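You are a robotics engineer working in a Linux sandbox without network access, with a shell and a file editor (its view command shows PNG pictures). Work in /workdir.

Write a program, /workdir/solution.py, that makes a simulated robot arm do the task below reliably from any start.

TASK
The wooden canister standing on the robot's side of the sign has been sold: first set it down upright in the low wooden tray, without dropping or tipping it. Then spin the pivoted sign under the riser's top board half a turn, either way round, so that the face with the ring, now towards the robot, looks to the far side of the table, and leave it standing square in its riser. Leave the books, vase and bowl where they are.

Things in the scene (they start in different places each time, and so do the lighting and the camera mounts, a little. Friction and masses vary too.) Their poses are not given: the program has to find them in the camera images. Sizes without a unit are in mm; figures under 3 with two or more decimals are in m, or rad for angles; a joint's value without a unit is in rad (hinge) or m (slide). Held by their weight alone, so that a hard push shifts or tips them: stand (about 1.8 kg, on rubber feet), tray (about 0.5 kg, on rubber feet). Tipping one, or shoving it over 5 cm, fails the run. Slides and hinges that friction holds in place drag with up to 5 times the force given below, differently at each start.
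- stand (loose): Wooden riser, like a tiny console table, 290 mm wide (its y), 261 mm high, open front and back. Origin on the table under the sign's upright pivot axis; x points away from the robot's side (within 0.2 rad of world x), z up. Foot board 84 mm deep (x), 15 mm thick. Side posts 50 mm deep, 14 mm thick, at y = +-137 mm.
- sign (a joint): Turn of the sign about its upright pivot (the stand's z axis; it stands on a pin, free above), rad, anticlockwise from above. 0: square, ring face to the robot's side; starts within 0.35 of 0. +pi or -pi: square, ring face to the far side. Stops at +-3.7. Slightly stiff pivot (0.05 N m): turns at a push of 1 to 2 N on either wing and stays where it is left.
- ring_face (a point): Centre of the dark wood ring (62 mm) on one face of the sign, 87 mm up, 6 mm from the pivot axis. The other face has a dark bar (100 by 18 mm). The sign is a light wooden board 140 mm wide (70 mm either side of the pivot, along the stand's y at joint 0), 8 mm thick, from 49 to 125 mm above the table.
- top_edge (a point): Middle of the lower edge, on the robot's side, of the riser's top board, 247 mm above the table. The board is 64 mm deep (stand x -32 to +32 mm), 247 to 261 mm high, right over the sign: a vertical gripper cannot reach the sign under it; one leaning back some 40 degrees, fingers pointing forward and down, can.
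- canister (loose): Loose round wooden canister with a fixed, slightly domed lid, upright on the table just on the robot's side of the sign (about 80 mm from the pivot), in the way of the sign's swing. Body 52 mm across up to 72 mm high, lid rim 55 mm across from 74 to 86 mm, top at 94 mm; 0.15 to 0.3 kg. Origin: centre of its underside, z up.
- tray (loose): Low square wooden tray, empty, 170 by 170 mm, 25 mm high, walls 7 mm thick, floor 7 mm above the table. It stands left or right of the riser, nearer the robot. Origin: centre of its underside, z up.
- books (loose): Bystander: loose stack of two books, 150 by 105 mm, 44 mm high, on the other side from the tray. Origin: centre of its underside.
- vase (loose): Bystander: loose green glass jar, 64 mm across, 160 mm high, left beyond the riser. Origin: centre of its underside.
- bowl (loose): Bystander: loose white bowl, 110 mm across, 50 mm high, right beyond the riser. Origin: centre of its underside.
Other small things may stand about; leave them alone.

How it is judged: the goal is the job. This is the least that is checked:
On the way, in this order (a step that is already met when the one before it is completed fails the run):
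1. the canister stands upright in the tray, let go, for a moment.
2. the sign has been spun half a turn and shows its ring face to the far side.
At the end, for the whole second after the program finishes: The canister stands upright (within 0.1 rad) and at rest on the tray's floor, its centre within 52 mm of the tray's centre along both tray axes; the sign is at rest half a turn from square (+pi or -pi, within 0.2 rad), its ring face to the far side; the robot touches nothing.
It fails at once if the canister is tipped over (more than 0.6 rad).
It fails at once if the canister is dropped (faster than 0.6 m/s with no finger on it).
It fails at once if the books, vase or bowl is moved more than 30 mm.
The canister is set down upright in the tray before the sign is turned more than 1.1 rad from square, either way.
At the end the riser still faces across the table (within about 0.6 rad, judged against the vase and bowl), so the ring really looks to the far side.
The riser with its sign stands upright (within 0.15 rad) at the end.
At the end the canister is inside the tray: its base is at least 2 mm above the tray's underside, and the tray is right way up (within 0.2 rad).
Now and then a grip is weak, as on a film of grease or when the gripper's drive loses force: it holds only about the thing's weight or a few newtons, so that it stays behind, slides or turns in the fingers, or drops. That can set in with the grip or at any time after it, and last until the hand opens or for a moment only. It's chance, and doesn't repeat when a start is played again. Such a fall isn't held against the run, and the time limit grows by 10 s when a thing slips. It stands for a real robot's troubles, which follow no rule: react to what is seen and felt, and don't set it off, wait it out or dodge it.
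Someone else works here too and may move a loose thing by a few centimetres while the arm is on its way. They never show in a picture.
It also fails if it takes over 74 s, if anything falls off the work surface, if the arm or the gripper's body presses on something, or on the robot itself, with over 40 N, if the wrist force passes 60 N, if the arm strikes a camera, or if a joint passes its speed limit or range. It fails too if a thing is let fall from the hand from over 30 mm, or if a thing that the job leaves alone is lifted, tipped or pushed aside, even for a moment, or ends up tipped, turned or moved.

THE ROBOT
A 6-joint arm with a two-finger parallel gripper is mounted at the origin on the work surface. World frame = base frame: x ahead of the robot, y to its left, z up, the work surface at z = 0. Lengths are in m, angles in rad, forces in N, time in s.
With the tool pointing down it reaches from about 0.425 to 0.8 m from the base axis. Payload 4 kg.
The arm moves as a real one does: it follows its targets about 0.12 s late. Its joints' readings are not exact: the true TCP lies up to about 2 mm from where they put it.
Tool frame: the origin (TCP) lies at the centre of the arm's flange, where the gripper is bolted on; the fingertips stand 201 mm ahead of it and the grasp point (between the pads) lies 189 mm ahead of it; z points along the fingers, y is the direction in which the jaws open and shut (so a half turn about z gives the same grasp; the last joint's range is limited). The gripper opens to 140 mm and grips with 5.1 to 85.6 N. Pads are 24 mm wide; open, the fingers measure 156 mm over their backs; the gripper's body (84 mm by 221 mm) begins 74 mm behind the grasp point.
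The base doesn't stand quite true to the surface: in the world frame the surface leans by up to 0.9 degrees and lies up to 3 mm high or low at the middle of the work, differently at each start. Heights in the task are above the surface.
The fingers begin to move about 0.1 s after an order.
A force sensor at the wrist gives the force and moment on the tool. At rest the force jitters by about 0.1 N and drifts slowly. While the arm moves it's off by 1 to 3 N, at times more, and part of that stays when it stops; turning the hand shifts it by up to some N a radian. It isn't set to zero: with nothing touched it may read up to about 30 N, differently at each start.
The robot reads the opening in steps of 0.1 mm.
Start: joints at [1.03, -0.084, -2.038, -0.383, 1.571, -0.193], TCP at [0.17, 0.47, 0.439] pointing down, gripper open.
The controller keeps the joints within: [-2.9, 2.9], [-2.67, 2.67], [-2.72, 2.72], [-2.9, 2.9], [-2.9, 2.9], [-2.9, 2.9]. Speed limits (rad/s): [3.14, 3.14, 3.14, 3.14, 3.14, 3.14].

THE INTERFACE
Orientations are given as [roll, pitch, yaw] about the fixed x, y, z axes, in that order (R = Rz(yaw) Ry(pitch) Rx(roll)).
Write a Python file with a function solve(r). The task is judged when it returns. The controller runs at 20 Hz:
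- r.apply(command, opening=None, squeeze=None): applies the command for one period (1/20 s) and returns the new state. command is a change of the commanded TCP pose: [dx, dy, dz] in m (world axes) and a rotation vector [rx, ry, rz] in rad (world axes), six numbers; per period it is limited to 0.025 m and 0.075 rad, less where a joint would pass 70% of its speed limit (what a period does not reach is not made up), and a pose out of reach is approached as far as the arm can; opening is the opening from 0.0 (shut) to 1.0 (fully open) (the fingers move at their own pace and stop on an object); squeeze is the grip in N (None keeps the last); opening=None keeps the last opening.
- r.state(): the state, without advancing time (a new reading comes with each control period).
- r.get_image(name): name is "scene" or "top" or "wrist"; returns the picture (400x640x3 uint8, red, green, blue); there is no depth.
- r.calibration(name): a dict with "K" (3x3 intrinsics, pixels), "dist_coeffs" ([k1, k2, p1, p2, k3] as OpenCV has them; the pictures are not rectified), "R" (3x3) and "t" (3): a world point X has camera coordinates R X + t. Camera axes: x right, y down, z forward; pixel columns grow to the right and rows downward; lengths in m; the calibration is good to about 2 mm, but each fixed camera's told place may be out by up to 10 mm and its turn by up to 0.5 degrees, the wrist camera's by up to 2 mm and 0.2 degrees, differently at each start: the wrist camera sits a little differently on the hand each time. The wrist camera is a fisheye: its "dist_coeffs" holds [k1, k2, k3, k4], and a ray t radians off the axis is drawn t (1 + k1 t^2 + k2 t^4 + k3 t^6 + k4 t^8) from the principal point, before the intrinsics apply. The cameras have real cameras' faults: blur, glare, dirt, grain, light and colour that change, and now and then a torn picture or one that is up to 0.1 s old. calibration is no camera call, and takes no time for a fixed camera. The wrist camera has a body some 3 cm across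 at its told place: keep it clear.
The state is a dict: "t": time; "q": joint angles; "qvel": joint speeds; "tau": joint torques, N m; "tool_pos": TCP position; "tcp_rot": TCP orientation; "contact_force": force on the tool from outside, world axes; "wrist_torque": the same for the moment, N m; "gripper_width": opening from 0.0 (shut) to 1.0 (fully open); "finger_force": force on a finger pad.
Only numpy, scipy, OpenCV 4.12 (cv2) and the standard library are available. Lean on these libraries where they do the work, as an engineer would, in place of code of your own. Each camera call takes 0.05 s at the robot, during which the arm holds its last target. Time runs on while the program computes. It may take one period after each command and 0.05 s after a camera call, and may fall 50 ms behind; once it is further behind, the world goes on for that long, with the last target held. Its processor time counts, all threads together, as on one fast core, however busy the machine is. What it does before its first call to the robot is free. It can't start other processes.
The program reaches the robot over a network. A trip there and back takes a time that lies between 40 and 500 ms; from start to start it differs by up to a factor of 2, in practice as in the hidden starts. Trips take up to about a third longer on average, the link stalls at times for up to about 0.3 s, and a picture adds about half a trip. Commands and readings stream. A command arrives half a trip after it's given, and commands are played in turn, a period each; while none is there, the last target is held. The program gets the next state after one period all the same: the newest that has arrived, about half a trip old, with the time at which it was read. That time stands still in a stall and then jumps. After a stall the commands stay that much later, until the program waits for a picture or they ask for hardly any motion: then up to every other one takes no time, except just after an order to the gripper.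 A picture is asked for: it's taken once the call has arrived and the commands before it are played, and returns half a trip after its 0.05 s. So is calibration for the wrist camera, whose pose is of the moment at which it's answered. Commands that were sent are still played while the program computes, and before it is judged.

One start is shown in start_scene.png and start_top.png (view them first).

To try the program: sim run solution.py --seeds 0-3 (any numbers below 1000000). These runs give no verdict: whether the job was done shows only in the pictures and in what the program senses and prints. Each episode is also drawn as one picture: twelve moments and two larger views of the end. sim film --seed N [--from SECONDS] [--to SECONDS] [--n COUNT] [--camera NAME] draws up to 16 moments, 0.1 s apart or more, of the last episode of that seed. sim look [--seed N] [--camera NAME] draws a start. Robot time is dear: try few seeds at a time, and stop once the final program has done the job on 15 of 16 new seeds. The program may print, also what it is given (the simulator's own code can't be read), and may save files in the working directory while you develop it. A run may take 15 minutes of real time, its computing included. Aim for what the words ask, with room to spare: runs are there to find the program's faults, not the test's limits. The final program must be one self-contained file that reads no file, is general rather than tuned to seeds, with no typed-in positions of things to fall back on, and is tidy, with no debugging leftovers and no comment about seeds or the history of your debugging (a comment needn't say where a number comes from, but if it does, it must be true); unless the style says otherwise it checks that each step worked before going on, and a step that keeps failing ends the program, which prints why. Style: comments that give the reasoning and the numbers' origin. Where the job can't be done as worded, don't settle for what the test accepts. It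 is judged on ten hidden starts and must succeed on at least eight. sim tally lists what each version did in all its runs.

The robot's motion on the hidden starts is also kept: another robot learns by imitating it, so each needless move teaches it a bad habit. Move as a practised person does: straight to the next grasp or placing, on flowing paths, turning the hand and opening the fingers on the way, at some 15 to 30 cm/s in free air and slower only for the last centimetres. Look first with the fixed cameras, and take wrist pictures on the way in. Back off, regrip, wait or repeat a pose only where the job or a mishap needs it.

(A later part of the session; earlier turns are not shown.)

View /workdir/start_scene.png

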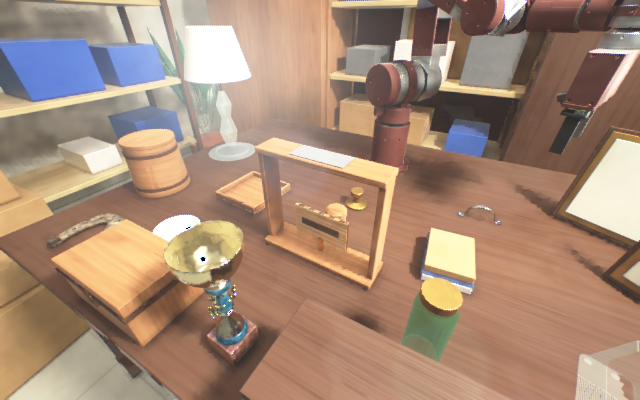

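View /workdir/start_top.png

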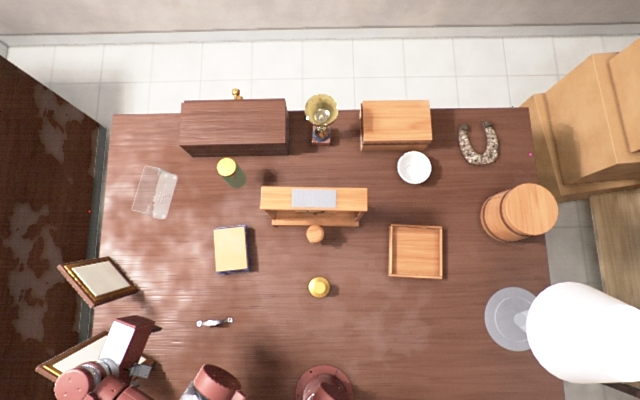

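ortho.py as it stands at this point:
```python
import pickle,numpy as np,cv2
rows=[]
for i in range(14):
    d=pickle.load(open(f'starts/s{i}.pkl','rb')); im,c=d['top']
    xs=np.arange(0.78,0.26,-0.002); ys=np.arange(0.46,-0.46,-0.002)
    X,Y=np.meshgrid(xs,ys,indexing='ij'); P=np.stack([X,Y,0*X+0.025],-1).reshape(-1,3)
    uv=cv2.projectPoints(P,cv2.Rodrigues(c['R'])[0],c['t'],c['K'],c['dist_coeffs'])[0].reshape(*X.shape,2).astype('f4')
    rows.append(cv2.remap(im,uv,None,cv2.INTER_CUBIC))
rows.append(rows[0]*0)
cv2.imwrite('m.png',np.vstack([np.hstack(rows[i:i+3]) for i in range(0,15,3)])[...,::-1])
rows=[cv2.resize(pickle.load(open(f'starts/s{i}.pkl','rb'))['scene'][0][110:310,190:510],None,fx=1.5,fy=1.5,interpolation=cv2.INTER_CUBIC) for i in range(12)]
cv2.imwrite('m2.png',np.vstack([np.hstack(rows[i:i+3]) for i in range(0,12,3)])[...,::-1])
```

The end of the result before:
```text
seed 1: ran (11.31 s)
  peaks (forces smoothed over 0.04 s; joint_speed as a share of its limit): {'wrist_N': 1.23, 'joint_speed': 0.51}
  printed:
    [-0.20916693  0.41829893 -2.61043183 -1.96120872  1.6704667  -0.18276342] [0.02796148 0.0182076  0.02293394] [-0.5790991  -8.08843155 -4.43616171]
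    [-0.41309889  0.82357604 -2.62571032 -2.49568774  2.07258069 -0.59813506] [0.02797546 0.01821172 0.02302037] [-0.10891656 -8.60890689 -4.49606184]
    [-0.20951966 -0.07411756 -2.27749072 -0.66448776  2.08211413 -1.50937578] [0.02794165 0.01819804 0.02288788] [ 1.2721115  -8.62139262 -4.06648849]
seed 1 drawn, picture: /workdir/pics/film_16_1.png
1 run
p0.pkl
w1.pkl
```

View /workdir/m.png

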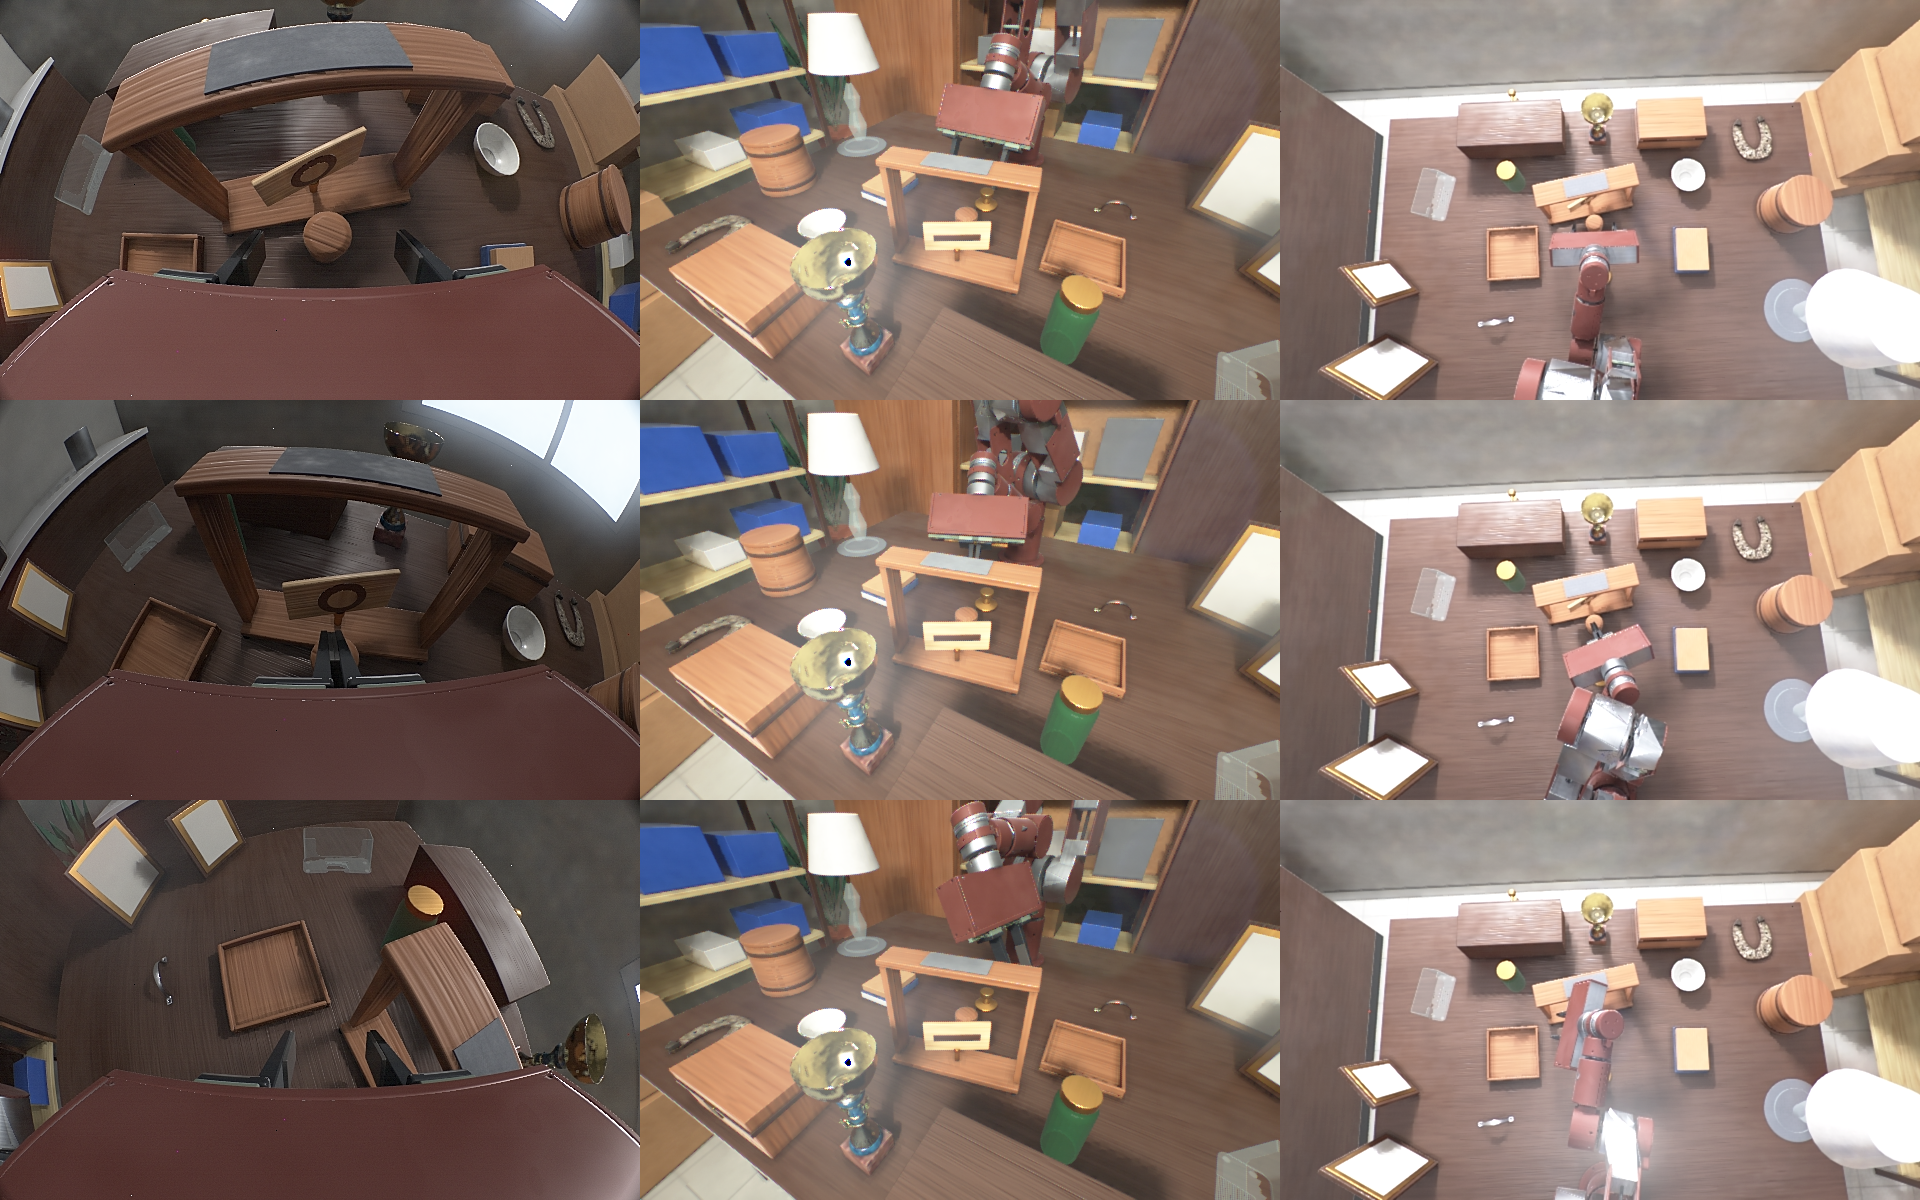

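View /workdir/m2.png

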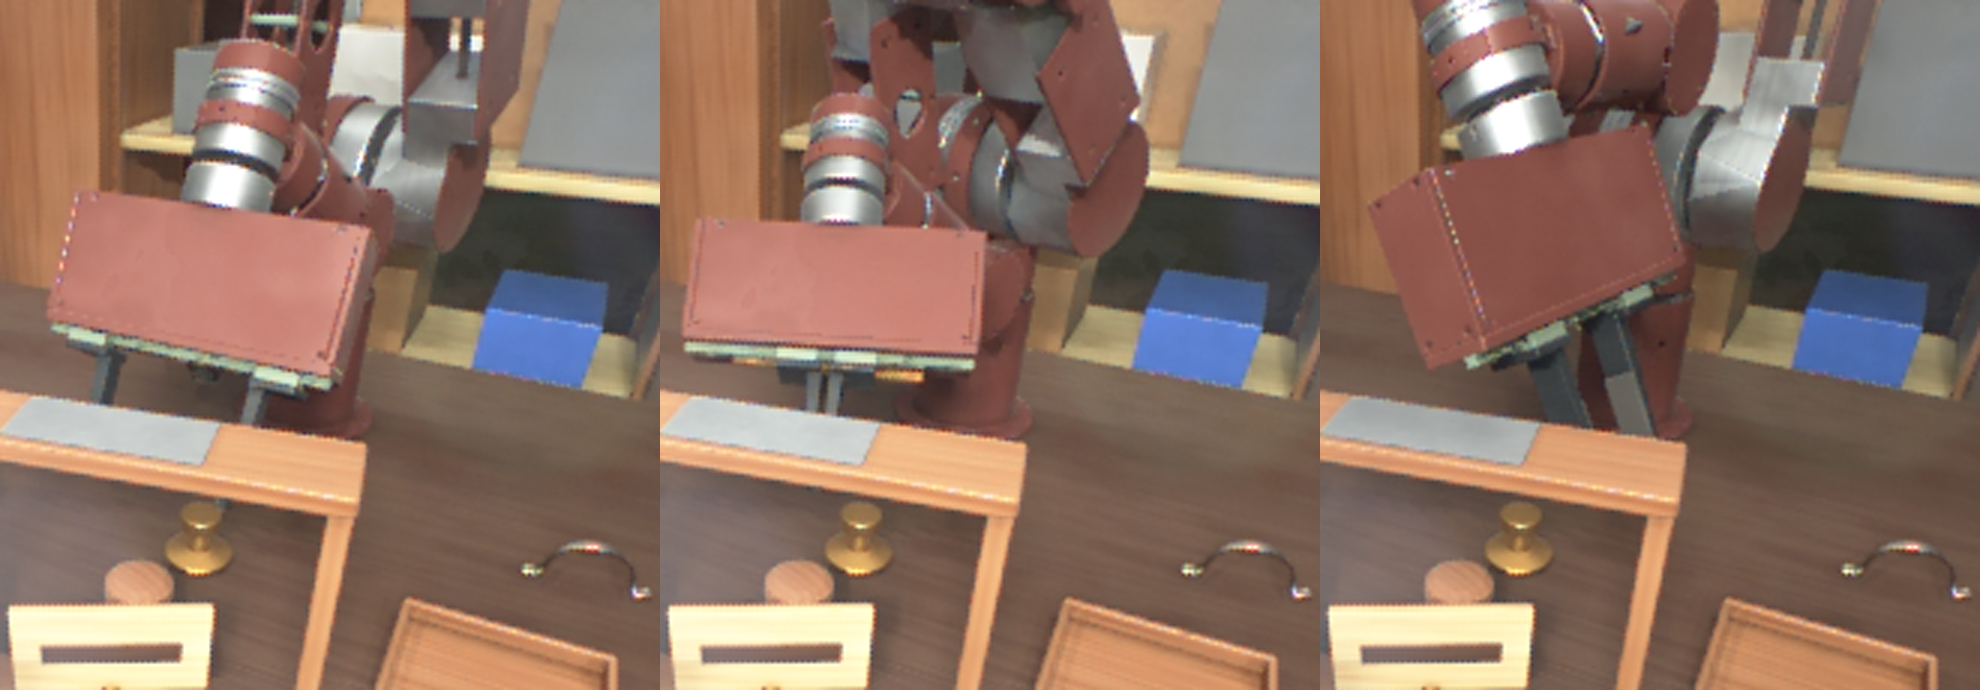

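```bash
cd /workdir; mkdir -p src; cat > src/a_head.py <<'E'
"""Put the sold canister in the tray, then spin the sign half a turn.

Seeing: the things' sizes are known, so each is found by fitting its edges to a picture. The
top camera gives the layout; its mount may be 2 cm out at the table and things may be moved, so
the wrist camera measures each thing again on the way in.

Moving: the hand leans back throughout, which keeps its body and camera off the riser. The sign
cannot be gripped and twisted under the top board, so the shut fingers turn it in two strokes:
one wing is pushed away, then the other, which has swung out, is swept round the front.

Units are m, rad, N and s. Sizes of things and of the hand are the task's unless noted.
"""
import itertools
from collections import namedtuple

import cv2
import numpy as np
from scipy.interpolate import PchipInterpolator
from scipy.ndimage import gaussian_filter1d, maximum_filter
from scipy.spatial.transform import Rotation

cv2.setNumThreads(1)    # the time of all threads is charged, so more of them gain nothing

PERIOD = 0.05
GRASP_DEPTH = 0.189     # flange to grasp point
FULL_OPENING = 0.140
PAD_HALF = 0.012        # half a pad's width; also from the grasp point to the fingertip
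FINGER_THICK = 0.008    # (156 - 140) / 2 mm
CAN_RADIUS = 0.026
TRAY_FLOOR, TRAY_WALL = 0.007, 0.025
SIGN_HALF_WIDTH, SIGN_HALF_THICK = 0.070, 0.004


class Failure(Exception):
    """A step cannot be done; the message says why."""


def turn_z(angle):
    return Rotation.from_euler("z", angle).as_matrix()


def to_world(pose, points):
    """A thing's pose is (x, y, z, yaw); carry points from its frame into the world."""
    return np.asarray(points) @ turn_z(pose[3]).T + pose[:3]


def to_local(pose, points):
    return (np.asarray(points) - pose[:3]) @ turn_z(pose[3])

E
cat > src/b_vision.py <<'E'

# ---------------------------------------------------------------- shapes of the things
# An outline is an array (pieces, 2, 3) of short straight pieces of edge. A box is (low, high).

STAND_BOXES = np.array([[(-.032, -.145, .247), (.032, .145, .261)],     # top board
                        [(-.025, .130, .015), (.025, .144, .247)],      # posts
                        [(-.025, -.144, .015), (.025, -.130, .247)],
                        [(-.042, -.145, .003), (.042, .145, .015)]])    # foot board
SIGN_BOXES = np.array([[(-SIGN_HALF_THICK, -SIGN_HALF_WIDTH, .049),
                        (SIGN_HALF_THICK, SIGN_HALF_WIDTH, .125)]])
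TRAY_BOXES = np.array([[(-.085, -.085, 0), (-.078, .085, TRAY_WALL)],
                       [(.078, -.085, 0), (.085, .085, TRAY_WALL)],
                       [(-.085, -.085, 0), (.085, -.078, TRAY_WALL)],
                       [(-.085, .078, 0), (.085, .085, TRAY_WALL)],
                       [(-.085, -.085, 0), (.085, .085, TRAY_FLOOR)]])


def corners(box):
    return np.array(list(itertools.product(*np.transpose(box))))


def polyline(points, piece=0.025):
    """The outline along the points, cut into pieces no longer than `piece`."""
    cut = [np.linspace(a, b, int(np.ceil(np.linalg.norm(np.subtract(b, a)) / piece)) + 1)
           for a, b in zip(points[:-1], points[1:])]
    return np.concatenate([np.stack([c[:-1], c[1:]], 1) for c in cut])


def box_outline(box, piece=0.025):
    """The box's edges, less those too short to carry a direction."""
    return np.concatenate([polyline([a, b], piece) for a, b in itertools.combinations(corners(box), 2)
                           if np.count_nonzero(a - b) == 1 and np.abs(a - b).max() > 0.016])


def square(half, z):
    return polyline([(half * a, half * b, z) for a, b in ((1, 1), (-1, 1), (-1, -1), (1, -1), (1, 1))])


def circle(radius, z, count=20):
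    a = np.linspace(0, 2 * np.pi, count + 1)
    return polyline(np.c_[radius * np.cos(a), radius * np.sin(a), np.full_like(a, z)])


def unhidden(outline, eye, boxes):
    """Which pieces can be seen from `eye` past the boxes (slab test on the line of sight)."""
    start = outline.mean(1)[:, None, None]
    skin = np.array([[2e-4], [-2e-4]])      # so that a box does not hide its own near edges
    t = (boxes + skin - start) / (eye - start + 1e-12)
    enter, leave = t.min(2).max(2), t.max(2).min(2)
    return ~((enter < leave) & (leave > 0) & (enter < 1)).any(1)


STAND_OUTLINE = np.concatenate([box_outline(box, 0.035) for box in STAND_BOXES])
TRAY_OUTLINE = np.concatenate([square(.085, TRAY_WALL), square(.078, TRAY_WALL),
                               square(.078, TRAY_FLOOR), square(.085, .002)])
SIGN_BOARD = box_outline(SIGN_BOXES[0], 0.02)
SIGN_RING = circle(.031, 0, 16)[..., [2, 0, 1]] + (-.006, 0, .087)
SIGN_BAR = polyline([(.006, .05 * a, .087 + .009 * b)
                     for a, b in ((1, 1), (-1, 1), (-1, -1), (1, -1), (1, 1))], 0.02)
SIGN_OUTLINE = np.concatenate([SIGN_BOARD, SIGN_RING, SIGN_BAR])
CAN_LID, CAN_BASE = circle(.0275, .086), circle(CAN_RADIUS, 0)


# Each shape gives the outline that shows from a point `eye` in the thing's own frame.
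def stand_shape(eye):
    return STAND_OUTLINE[unhidden(STAND_OUTLINE, eye, STAND_BOXES)]


def tray_shape(eye):
    return TRAY_OUTLINE[unhidden(TRAY_OUTLINE, eye, TRAY_BOXES)]


def sign_shape(eye):
    return SIGN_OUTLINE[unhidden(SIGN_OUTLINE, eye, SIGN_BOXES)]


def can_shape(eye):
    """The lid's rim and, unless the lid covers them, the near half of the base and the flanks."""
    away = np.hypot(*eye[:2])
    if away < 0.2 * eye[2]:
        return CAN_LID
    near = CAN_BASE[CAN_BASE.mean(1)[:, :2] @ eye[:2] > CAN_RADIUS ** 2]
    bearing, spread = np.arctan2(eye[1], eye[0]), np.arccos(min(CAN_RADIUS / away, 1))
    flanks = [polyline([(CAN_RADIUS * np.cos(a), CAN_RADIUS * np.sin(a), z) for z in (0, .072)])
              for a in (bearing - spread, bearing + spread)]
    return np.concatenate([CAN_LID, near, *flanks])


# ---------------------------------------------------------------- fitting shapes to pictures

Fit = namedtuple("Fit", "pose score")


def edge_score(across, along):
    """0 for noise or clutter, towards 1 for a clear edge, given the colour gradient across and
    along a piece. It saturates, so that many faint edges outvote one strong one."""
    across, along = (np.sqrt(np.einsum("...c,...c", g, g)) for g in (across, along))
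    return (across - along) / (across + along + 1.0)


def gradients(image, blur):
    """Colour gradients (d/dcolumn, d/drow) over their local level, which evens out shade and glare."""
    smooth = cv2.GaussianBlur(image.astype(np.float32), (0, 0), blur)
    gx, gy = cv2.Sobel(smooth, -1, 1, 0, scale=1 / 8), cv2.Sobel(smooth, -1, 0, 1, scale=1 / 8)
    size = cv2.sqrt(cv2.transform(gx * gx + gy * gy, np.ones((1, 3))))
    gain = cv2.merge([1 / (cv2.blur(size, (41, 41)) + 0.3)] * 3)
    return gx * gain, gy * gain


class View:
    """An undistorted picture and its pinhole camera. `blind` marks pixels to be ignored."""

    def __init__(self, image, intrinsics, rotation, eye, blind=None):
        self.image, self.eye, self.blind = image, eye, blind
        self.matrix = intrinsics @ rotation
        self.fields = {}

    def project(self, points):
        seen = (points - self.eye) @ self.matrix.T
        return seen[..., :2] / np.maximum(seen[..., 2:], 0.01)

    def field(self, blur):
        if blur not in self.fields:
            self.fields[blur] = gradients(self.image, blur)
            if self.blind is not None:
                for part in self.fields[blur]:
                    part[self.blind] = 0
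        return self.fields[blur]

    def in_sight(self, points):
        pixels = self.project(points).round().astype(int)
        inside = ((pixels >= 0) & (pixels < self.image.shape[1::-1])).all(1)
        if self.blind is not None:
            inside[inside] = ~self.blind[pixels[inside, 1], pixels[inside, 0]]
        return inside

    def outline(self, shape, pose, behind=()):
        """The shape's pieces at this pose, less those hidden by the (pose, boxes) in `behind`."""
        outline = shape(to_local(pose, self.eye))
        for other, boxes in behind:
            outline = outline[unhidden(to_local(other, to_world(pose, outline)),
                                       to_local(other, self.eye), boxes)]
        return outline

    def scores(self, outline, poses, blur, samples=(0.17, 0.5, 0.83)):
        """Mean edge score of the outline at each of the poses."""
        if len(outline) == 0:
            return np.zeros(len(poses))
        frames = self.matrix @ turn_z(poses[:, 3])
        shifts = (poses[:, :3] - self.eye) @ self.matrix.T
        seen = (frames @ outline.reshape(-1, 3).T + shifts[..., None]).astype(np.float32)
        u, v = (seen[:, i] / np.maximum(seen[:, 2], 0.01) for i in (0, 1))
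        u0, v0, du, dv = u[:, ::2], v[:, ::2], u[:, 1::2] - u[:, ::2], v[:, 1::2] - v[:, ::2]
        # The gradient is averaged with its sign along each piece, which cancels the grain.
        gx, gy = (sum(cv2.remap(part, u0 + s * du, v0 + s * dv, cv2.INTER_LINEAR) for s in samples)
                  for part in self.field(blur))
        length = np.hypot(du, dv) * len(samples) + 1e-6
        tx, ty = (du / length)[..., None], (dv / length)[..., None]
        return edge_score(gx * ty - gy * tx, gx * tx + gy * ty).mean(1)

    def polish(self, shape, pose, step, behind=(), blur=1.0, halvings=3):
        """Climb to the nearest best pose. `step` is the first stride in (x, y, z, yaw); 0 fixes one."""
        outline = self.outline(shape, pose, behind)
        moves = np.array(list(itertools.product(*[(0, -s, s) if s else (0,) for s in step])))
        for _ in range(halvings):
            for _ in range(4):
                scores = self.scores(outline, pose + moves, blur)
                pose = pose + moves[scores.argmax()]
                if scores.argmax() == 0:
                    break
            moves = moves / 2
        # Judge by the part in sight, but count at least half, or a few stray pieces could pass.
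        share = self.in_sight(to_world(pose, outline.mean(1))).sum() / max(len(outline), 1)
        return Fit(pose, scores.max() / max(share, 0.5))

    def search(self, shape, guess, span, step, behind=(), blur=2.0, tries=4):
        """Best pose within `span` of the guess: a grid at `step`, then its best peaks polished.
        A coordinate with a step but no span is freed only in the polish."""
        axes = [g + s * np.arange(-round(w / s), round(w / s) + 1) if w else [g]
                for g, w, s in zip(guess, span, step)]
        grid = np.stack(np.meshgrid(*axes, indexing="ij"), -1)
        poses = grid.reshape(-1, 4)
        outline = self.outline(shape, guess, behind)
        scores = np.concatenate([self.scores(outline, part, blur, samples=(0.25, 0.75))
                                 for part in np.array_split(poses, len(poses) // 500 + 1)])
        peaks = np.flatnonzero(maximum_filter(scores.reshape(grid.shape[:-1]), 3).ravel() == scores)
        best = peaks[np.argsort(-scores[peaks])[:tries]]
        return max((self.polish(shape, poses[i], np.divide(step, 2), behind) for i in best),
                   key=lambda fit: fit.score)

    def rectangles(self, size, height, yaws, count=3):
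        """Poses of the likeliest level rectangles of this size anywhere in the arm's reach ahead."""
        cell, rows, columns = 0.003, 190, 340       # about a pixel of the top camera
        half_x, half_y = (round(s / 2 / cell) for s in size)
        found = []
        for yaw in yaws:
            # The plane at that height, resampled so that the sides run along rows and columns.
            frame = np.array([0.55, 0, height, yaw])
            origin = to_world(frame, (-rows * cell / 2, -columns * cell / 2, 0))
            axes = turn_z(yaw) * cell
            warp = self.matrix @ np.c_[axes[:, 1], axes[:, 0], origin - self.eye]
            plane = cv2.warpPerspective(self.image, warp, (columns, rows),
                                        flags=cv2.INTER_LINEAR | cv2.WARP_INVERSE_MAP)
            gy, gx = (cv2.blur(g, k) for g, k in zip(gradients(plane, 1.0), ((1, 7), (7, 1))))
            sides = []
            for g, half, run, axis in ((gx, half_x, (2 * half_y, 1), 0), (gy, half_y, (1, 2 * half_x), 1)):
                line = cv2.blur(edge_score(g, g[:1, :1] * 0), run)
                sides += [np.roll(line, shift, axis) for shift in (half, -half)]
            score = np.prod(sides, 0)[half_x:-half_x, half_y:-half_y]   # all four sides must show
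            row, column = np.unravel_index(score.argmax(), score.shape)
            centre = origin + axes @ (row + half_x, column + half_y, 0)
            found.append((score.max(), np.array([*centre[:2], 0, yaw])))
        return [pose for _, pose in sorted(found, key=lambda f: -f[0])[:count]]


class Cameras:
    """Turns raw pictures into Views."""
    # The fisheye is redrawn as a pinhole picture at about its own central scale: 60 degrees to
    # either side, and down to where the hand's body fills the view.
    WRIST_K, WRIST_SIZE = np.array([[220., 0, 380], [0, 220, 270], [0, 0, 1]]), (760, 360)

    def __init__(self, top, wrist, state):
        self.top = top
        self.wrist_maps = cv2.fisheye.initUndistortRectifyMap(
            wrist["K"], np.asarray(wrist["dist_coeffs"]), np.eye(3), self.WRIST_K, self.WRIST_SIZE,
            cv2.CV_32FC1)
        rim = cv2.remap(np.ones((400, 640), np.uint8), *self.wrist_maps, cv2.INTER_NEAREST)
        self.off_sensor = 1 - rim
        # Kept in the tool frame, which saves a round trip for the calibration at each picture.
        tool = Rotation.from_euler("xyz", state["tcp_rot"]).as_matrix()
        self.mount_turn = wrist["R"] @ tool
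        self.mount_eye = (-wrist["R"].T @ wrist["t"] - state["tool_pos"]) @ tool

    def top_view(self, image):
        c = self.top
        return View(cv2.undistort(image, c["K"], c["dist_coeffs"]), c["K"], c["R"], -c["R"].T @ c["t"])

    def wrist_view(self, image, state):
        tool = Rotation.from_euler("xyz", state["tcp_rot"]).as_matrix()
        view = View(cv2.remap(image, *self.wrist_maps, cv2.INTER_LINEAR), self.WRIST_K,
                    self.mount_turn @ tool.T, state["tool_pos"] + tool @ self.mount_eye)
        # The hand hides its body, the fingers and their slides (those two sized from pictures).
        gap = state["gripper_width"] * FULL_OPENING / 2
        parts = [corners([(-.042, -.111, .06), (.042, .111, .115)])]
        for side in (-1, 1):
            tip = corners([(-PAD_HALF, gap, .2), (PAD_HALF, gap + FINGER_THICK, .201)])
            root = corners([(-.018, gap, .115), (.018, gap + .016, .125)])
            slide = corners([(-.034, gap, .115), (.034, gap + .045, .121)])
            parts += [np.r_[tip, root] * (1, side, 1), slide * (1, side, 1)]
        blind = self.off_sensor.copy()
        for part in parts:
            pixels = view.project(part @ tool.T + state["tool_pos"]).astype(np.int32)
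            cv2.fillConvexPoly(blind, cv2.convexHull(pixels), 1)
        view.blind = cv2.dilate(blind, np.ones((9, 9), np.uint8)) > 0
        return view

E
cat > tv.py <<'E'
import pickle,time,numpy as np
exec(open('src/a_head.py').read()+open('src/b_vision.py').read())
np.set_printoptions(precision=4,suppress=True,linewidth=160)
def draw(v,items,k=2,tint=True):
    im=np.clip(v.image*(130/max(v.image.mean(),60)),0,255).astype('u1') if v.blind is not None else v.image.copy()
    if v.blind is not None: im[v.blind]=im[v.blind]//2+np.uint8([0,0,60])
    im=cv2.resize(im,None,fx=k,fy=k,interpolation=cv2.INTER_CUBIC)
    for sh,p in items:
        for a,b in (v.project(to_world(p,v.outline(sh,p)))+.5)*k-.5:
            a,b=a+(b-a)*.3,a+(b-a)*.7
            cv2.line(im,tuple((a*16).astype(int)),tuple((b*16).astype(int)),(0,255,0),1,cv2.LINE_AA,4)
    return im
if __name__=='__main__':
  w=pickle.load(open('data/w1.pkl','rb'));out=[]
  for i in range(14):
    d=pickle.load(open(f'starts/s{i}.pkl','rb'))
    t=time.process_time()
    C=Cameras(d['top'][1],w['wrist'][1],w['s']);v=C.top_view(d['top'][0])
    S=[v.polish(stand_shape,p,(.003,.003,0,.02)) for p in v.rectangles((.064,.29),.261,np.arange(-.25,.26,.05))]
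    T=[v.polish(tray_shape,p,(.003,.003,0,.03)) for p in v.rectangles((.168,.168),.025,np.arange(-.75,.76,.075))]
    s=max(S,key=lambda f:f.score);tr=max(T,key=lambda f:f.score)
    c=v.search(can_shape,np.r_[to_world(s.pose,(-.08,0,0)),0],(.03,.045,0,0),(.004,.004,0,0),blur=1.0)
    print(i,s.pose,round(s.score,2),tr.pose,round(tr.score,2),to_local(s.pose,c.pose[:3]),round(c.score,2),round(time.process_time()-t,3))
    out.append(draw(v,[(stand_shape,s.pose),(tray_shape,tr.pose),(can_shape,c.pose)])[280:600,360:940])
    if i==1: s1,t1,c1=s,tr,c
  out.append(out[0]*0)
  cv2.imwrite('m.png',np.vstack([np.hstack(out[i:i+3]) for i in range(0,15,3)])[...,::-1])
  C=Cameras(w['top'][1],w['wrist'][1],w['s']);out=[]
  for x in w['v']:
    t=time.process_time()
    v=C.wrist_view(x['wrist'][0],x['s'])
    s=v.search(stand_shape,s1.pose,(.02,.02,0,.06),(.004,.004,.004,.03));t1_=time.process_time()
    tr=v.search(tray_shape,t1.pose,(.05,.05,0,.1),(.005,.005,.004,.05))
    c=v.search(can_shape,c1.pose,(.05,.05,0,0),(.004,.004,.004,0))
    g=v.search(sign_shape,s.pose,(0,0,0,.6),(0,0,0,.03))
    print(s,tr,c,g,t1_-t,time.process_time()-t,sep='\n')
    out.append(draw(v,[(stand_shape,s.pose),(tray_shape,tr.pose),(can_shape,c.pose),(sign_shape,g.pose)]))
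  cv2.imwrite('m2.png',np.vstack(out)[...,::-1])
E
OMP_NUM_THREADS=1 python3 tv.py
```

View /workdir/m.png

View /workdir/m2.png

```text
0 [ 0.6164 -0.0188  0.     -0.195 ] 0.49 [ 0.4651 -0.3084  0.     -0.3075] 0.56 [-0.0849  0.0194  0.    ] 0.44 0.139
1 [0.5966 0.0495 0.     0.18  ] 0.5 [0.4368 0.3045 0.     0.0225] 0.63 [-0.0829 -0.002   0.    ] 0.6 0.121
2 [ 0.5974 -0.0177  0.     -0.17  ] 0.46 [ 0.443  -0.2939  0.     -0.2325] 0.55 [-0.087  0.014  0.   ] 0.53 0.114
3 [ 0.5758 -0.0263  0.      0.03  ] 0.48 [ 0.4346 -0.3078  0.     -0.    ] 0.6 [-0.0855  0.0007  0.    ] 0.6 0.117
4 [ 0.6205  0.0024  0.     -0.175 ] 0.53 [ 0.457   0.3023  0.     -0.0225] 0.6 [-0.0836 -0.0027  0.    ] 0.5 0.12
5 [ 0.619   0.0232  0.     -0.105 ] 0.48 [ 0.434  -0.2896  0.     -0.165 ] 0.57 [-0.0869 -0.0058  0.    ] 0.49 0.118
6 [ 0.6014 -0.0149  0.     -0.05  ] 0.46 [ 0.4154 -0.2927  0.      0.2175] 0.44 [-0.0808  0.0065  0.    ] 0.58 0.113
7 [ 0.6066  0.0292  0.     -0.1   ] 0.49 [ 0.4547  0.3005  0.     -0.135 ] 0.56 [-0.0858  0.018   0.    ] 0.55 0.114
8 [0.594  0.0331 0.     0.11  ] 0.52 [ 0.4236 -0.3149  0.     -0.135 ] 0.57 [-0.0835  0.0004  0.    ] 0.56 0.117
9 [ 0.6359 -0.0119  0.      0.115 ] 0.43 [ 0.4198 -0.288   0.     -0.27  ] 0.51 [-0.0853  0.0192  0.    ] 0.31 0.117
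10 [ 0.6291 -0.0234  0.     -0.145 ] 0.52 [ 0.4413  0.3143  0.     -0.09  ] 0.56 [-0.0875 -0.0112  0.    ] 0.52 0.119
11 [ 0.5676 -0.0002  0.     -0.18  ] 0.48 [0.4563 0.303  0.     0.015 ] 0.57 [-0.0858  0.0208  0.    ] 0.56 0.115
12 [ 0.5876  0.0408  0.     -0.125 ] 0.44 [0.4688 0.3154 0.     0.0225] 0.64 [-0.0822 -0.0068  0.    ] 0.62 0.113
13 [ 0.634   0.0337  0.     -0.1   ] 0.43 [0.4776 0.3159 0.     0.1875] 0.55 [-0.087   0.0199  0.    ] 0.52 0.112
Fit(pose=array([ 0.6031,  0.0375, -0.0025,  0.1725]), score=np.float64(0.3977086431101749))
Fit(pose=array([0.4861, 0.3301, 0.007 , 0.0225]), score=np.float32(0.16230902))
Fit(pose=array([ 0.5219,  0.0182, -0.0035,  0.    ]), score=np.float32(0.4501237))
Fit(pose=array([ 0.6031,  0.0375, -0.0025,  0.5025]), score=np.float64(0.5183515548706055))
0.04127612600000008
0.0865357040000001
Fit(pose=array([ 0.6031,  0.0355, -0.001 ,  0.1912]), score=np.float64(0.4218525478714391))
Fit(pose=array([0.4424, 0.2889, 0.001 , 0.0225]), score=np.float32(0.34786952))
Fit(pose=array([ 0.5634, -0.0013,  0.002 ,  0.    ]), score=np.float32(0.16986667))
Fit(pose=array([ 0.6031,  0.0355, -0.001 ,  0.5062]), score=np.float64(0.5112295150756836))
0.04261929599999981
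0.08402021199999998
Fit(pose=array([ 0.6101,  0.0375, -0.005 ,  0.2062]), score=np.float32(0.3055027))
Fit(pose=array([ 0.4461,  0.2895, -0.0015,  0.0162]), score=np.float64(0.6460792986970199))
Fit(pose=array([ 0.4674, -0.0153,  0.    ,  0.    ]), score=np.float32(0.0))
Fit(pose=array([ 0.6101,  0.0375, -0.005 , -0.3938]), score=np.float32(0.0))
0.04829735799999968
0.0855899929999997
```

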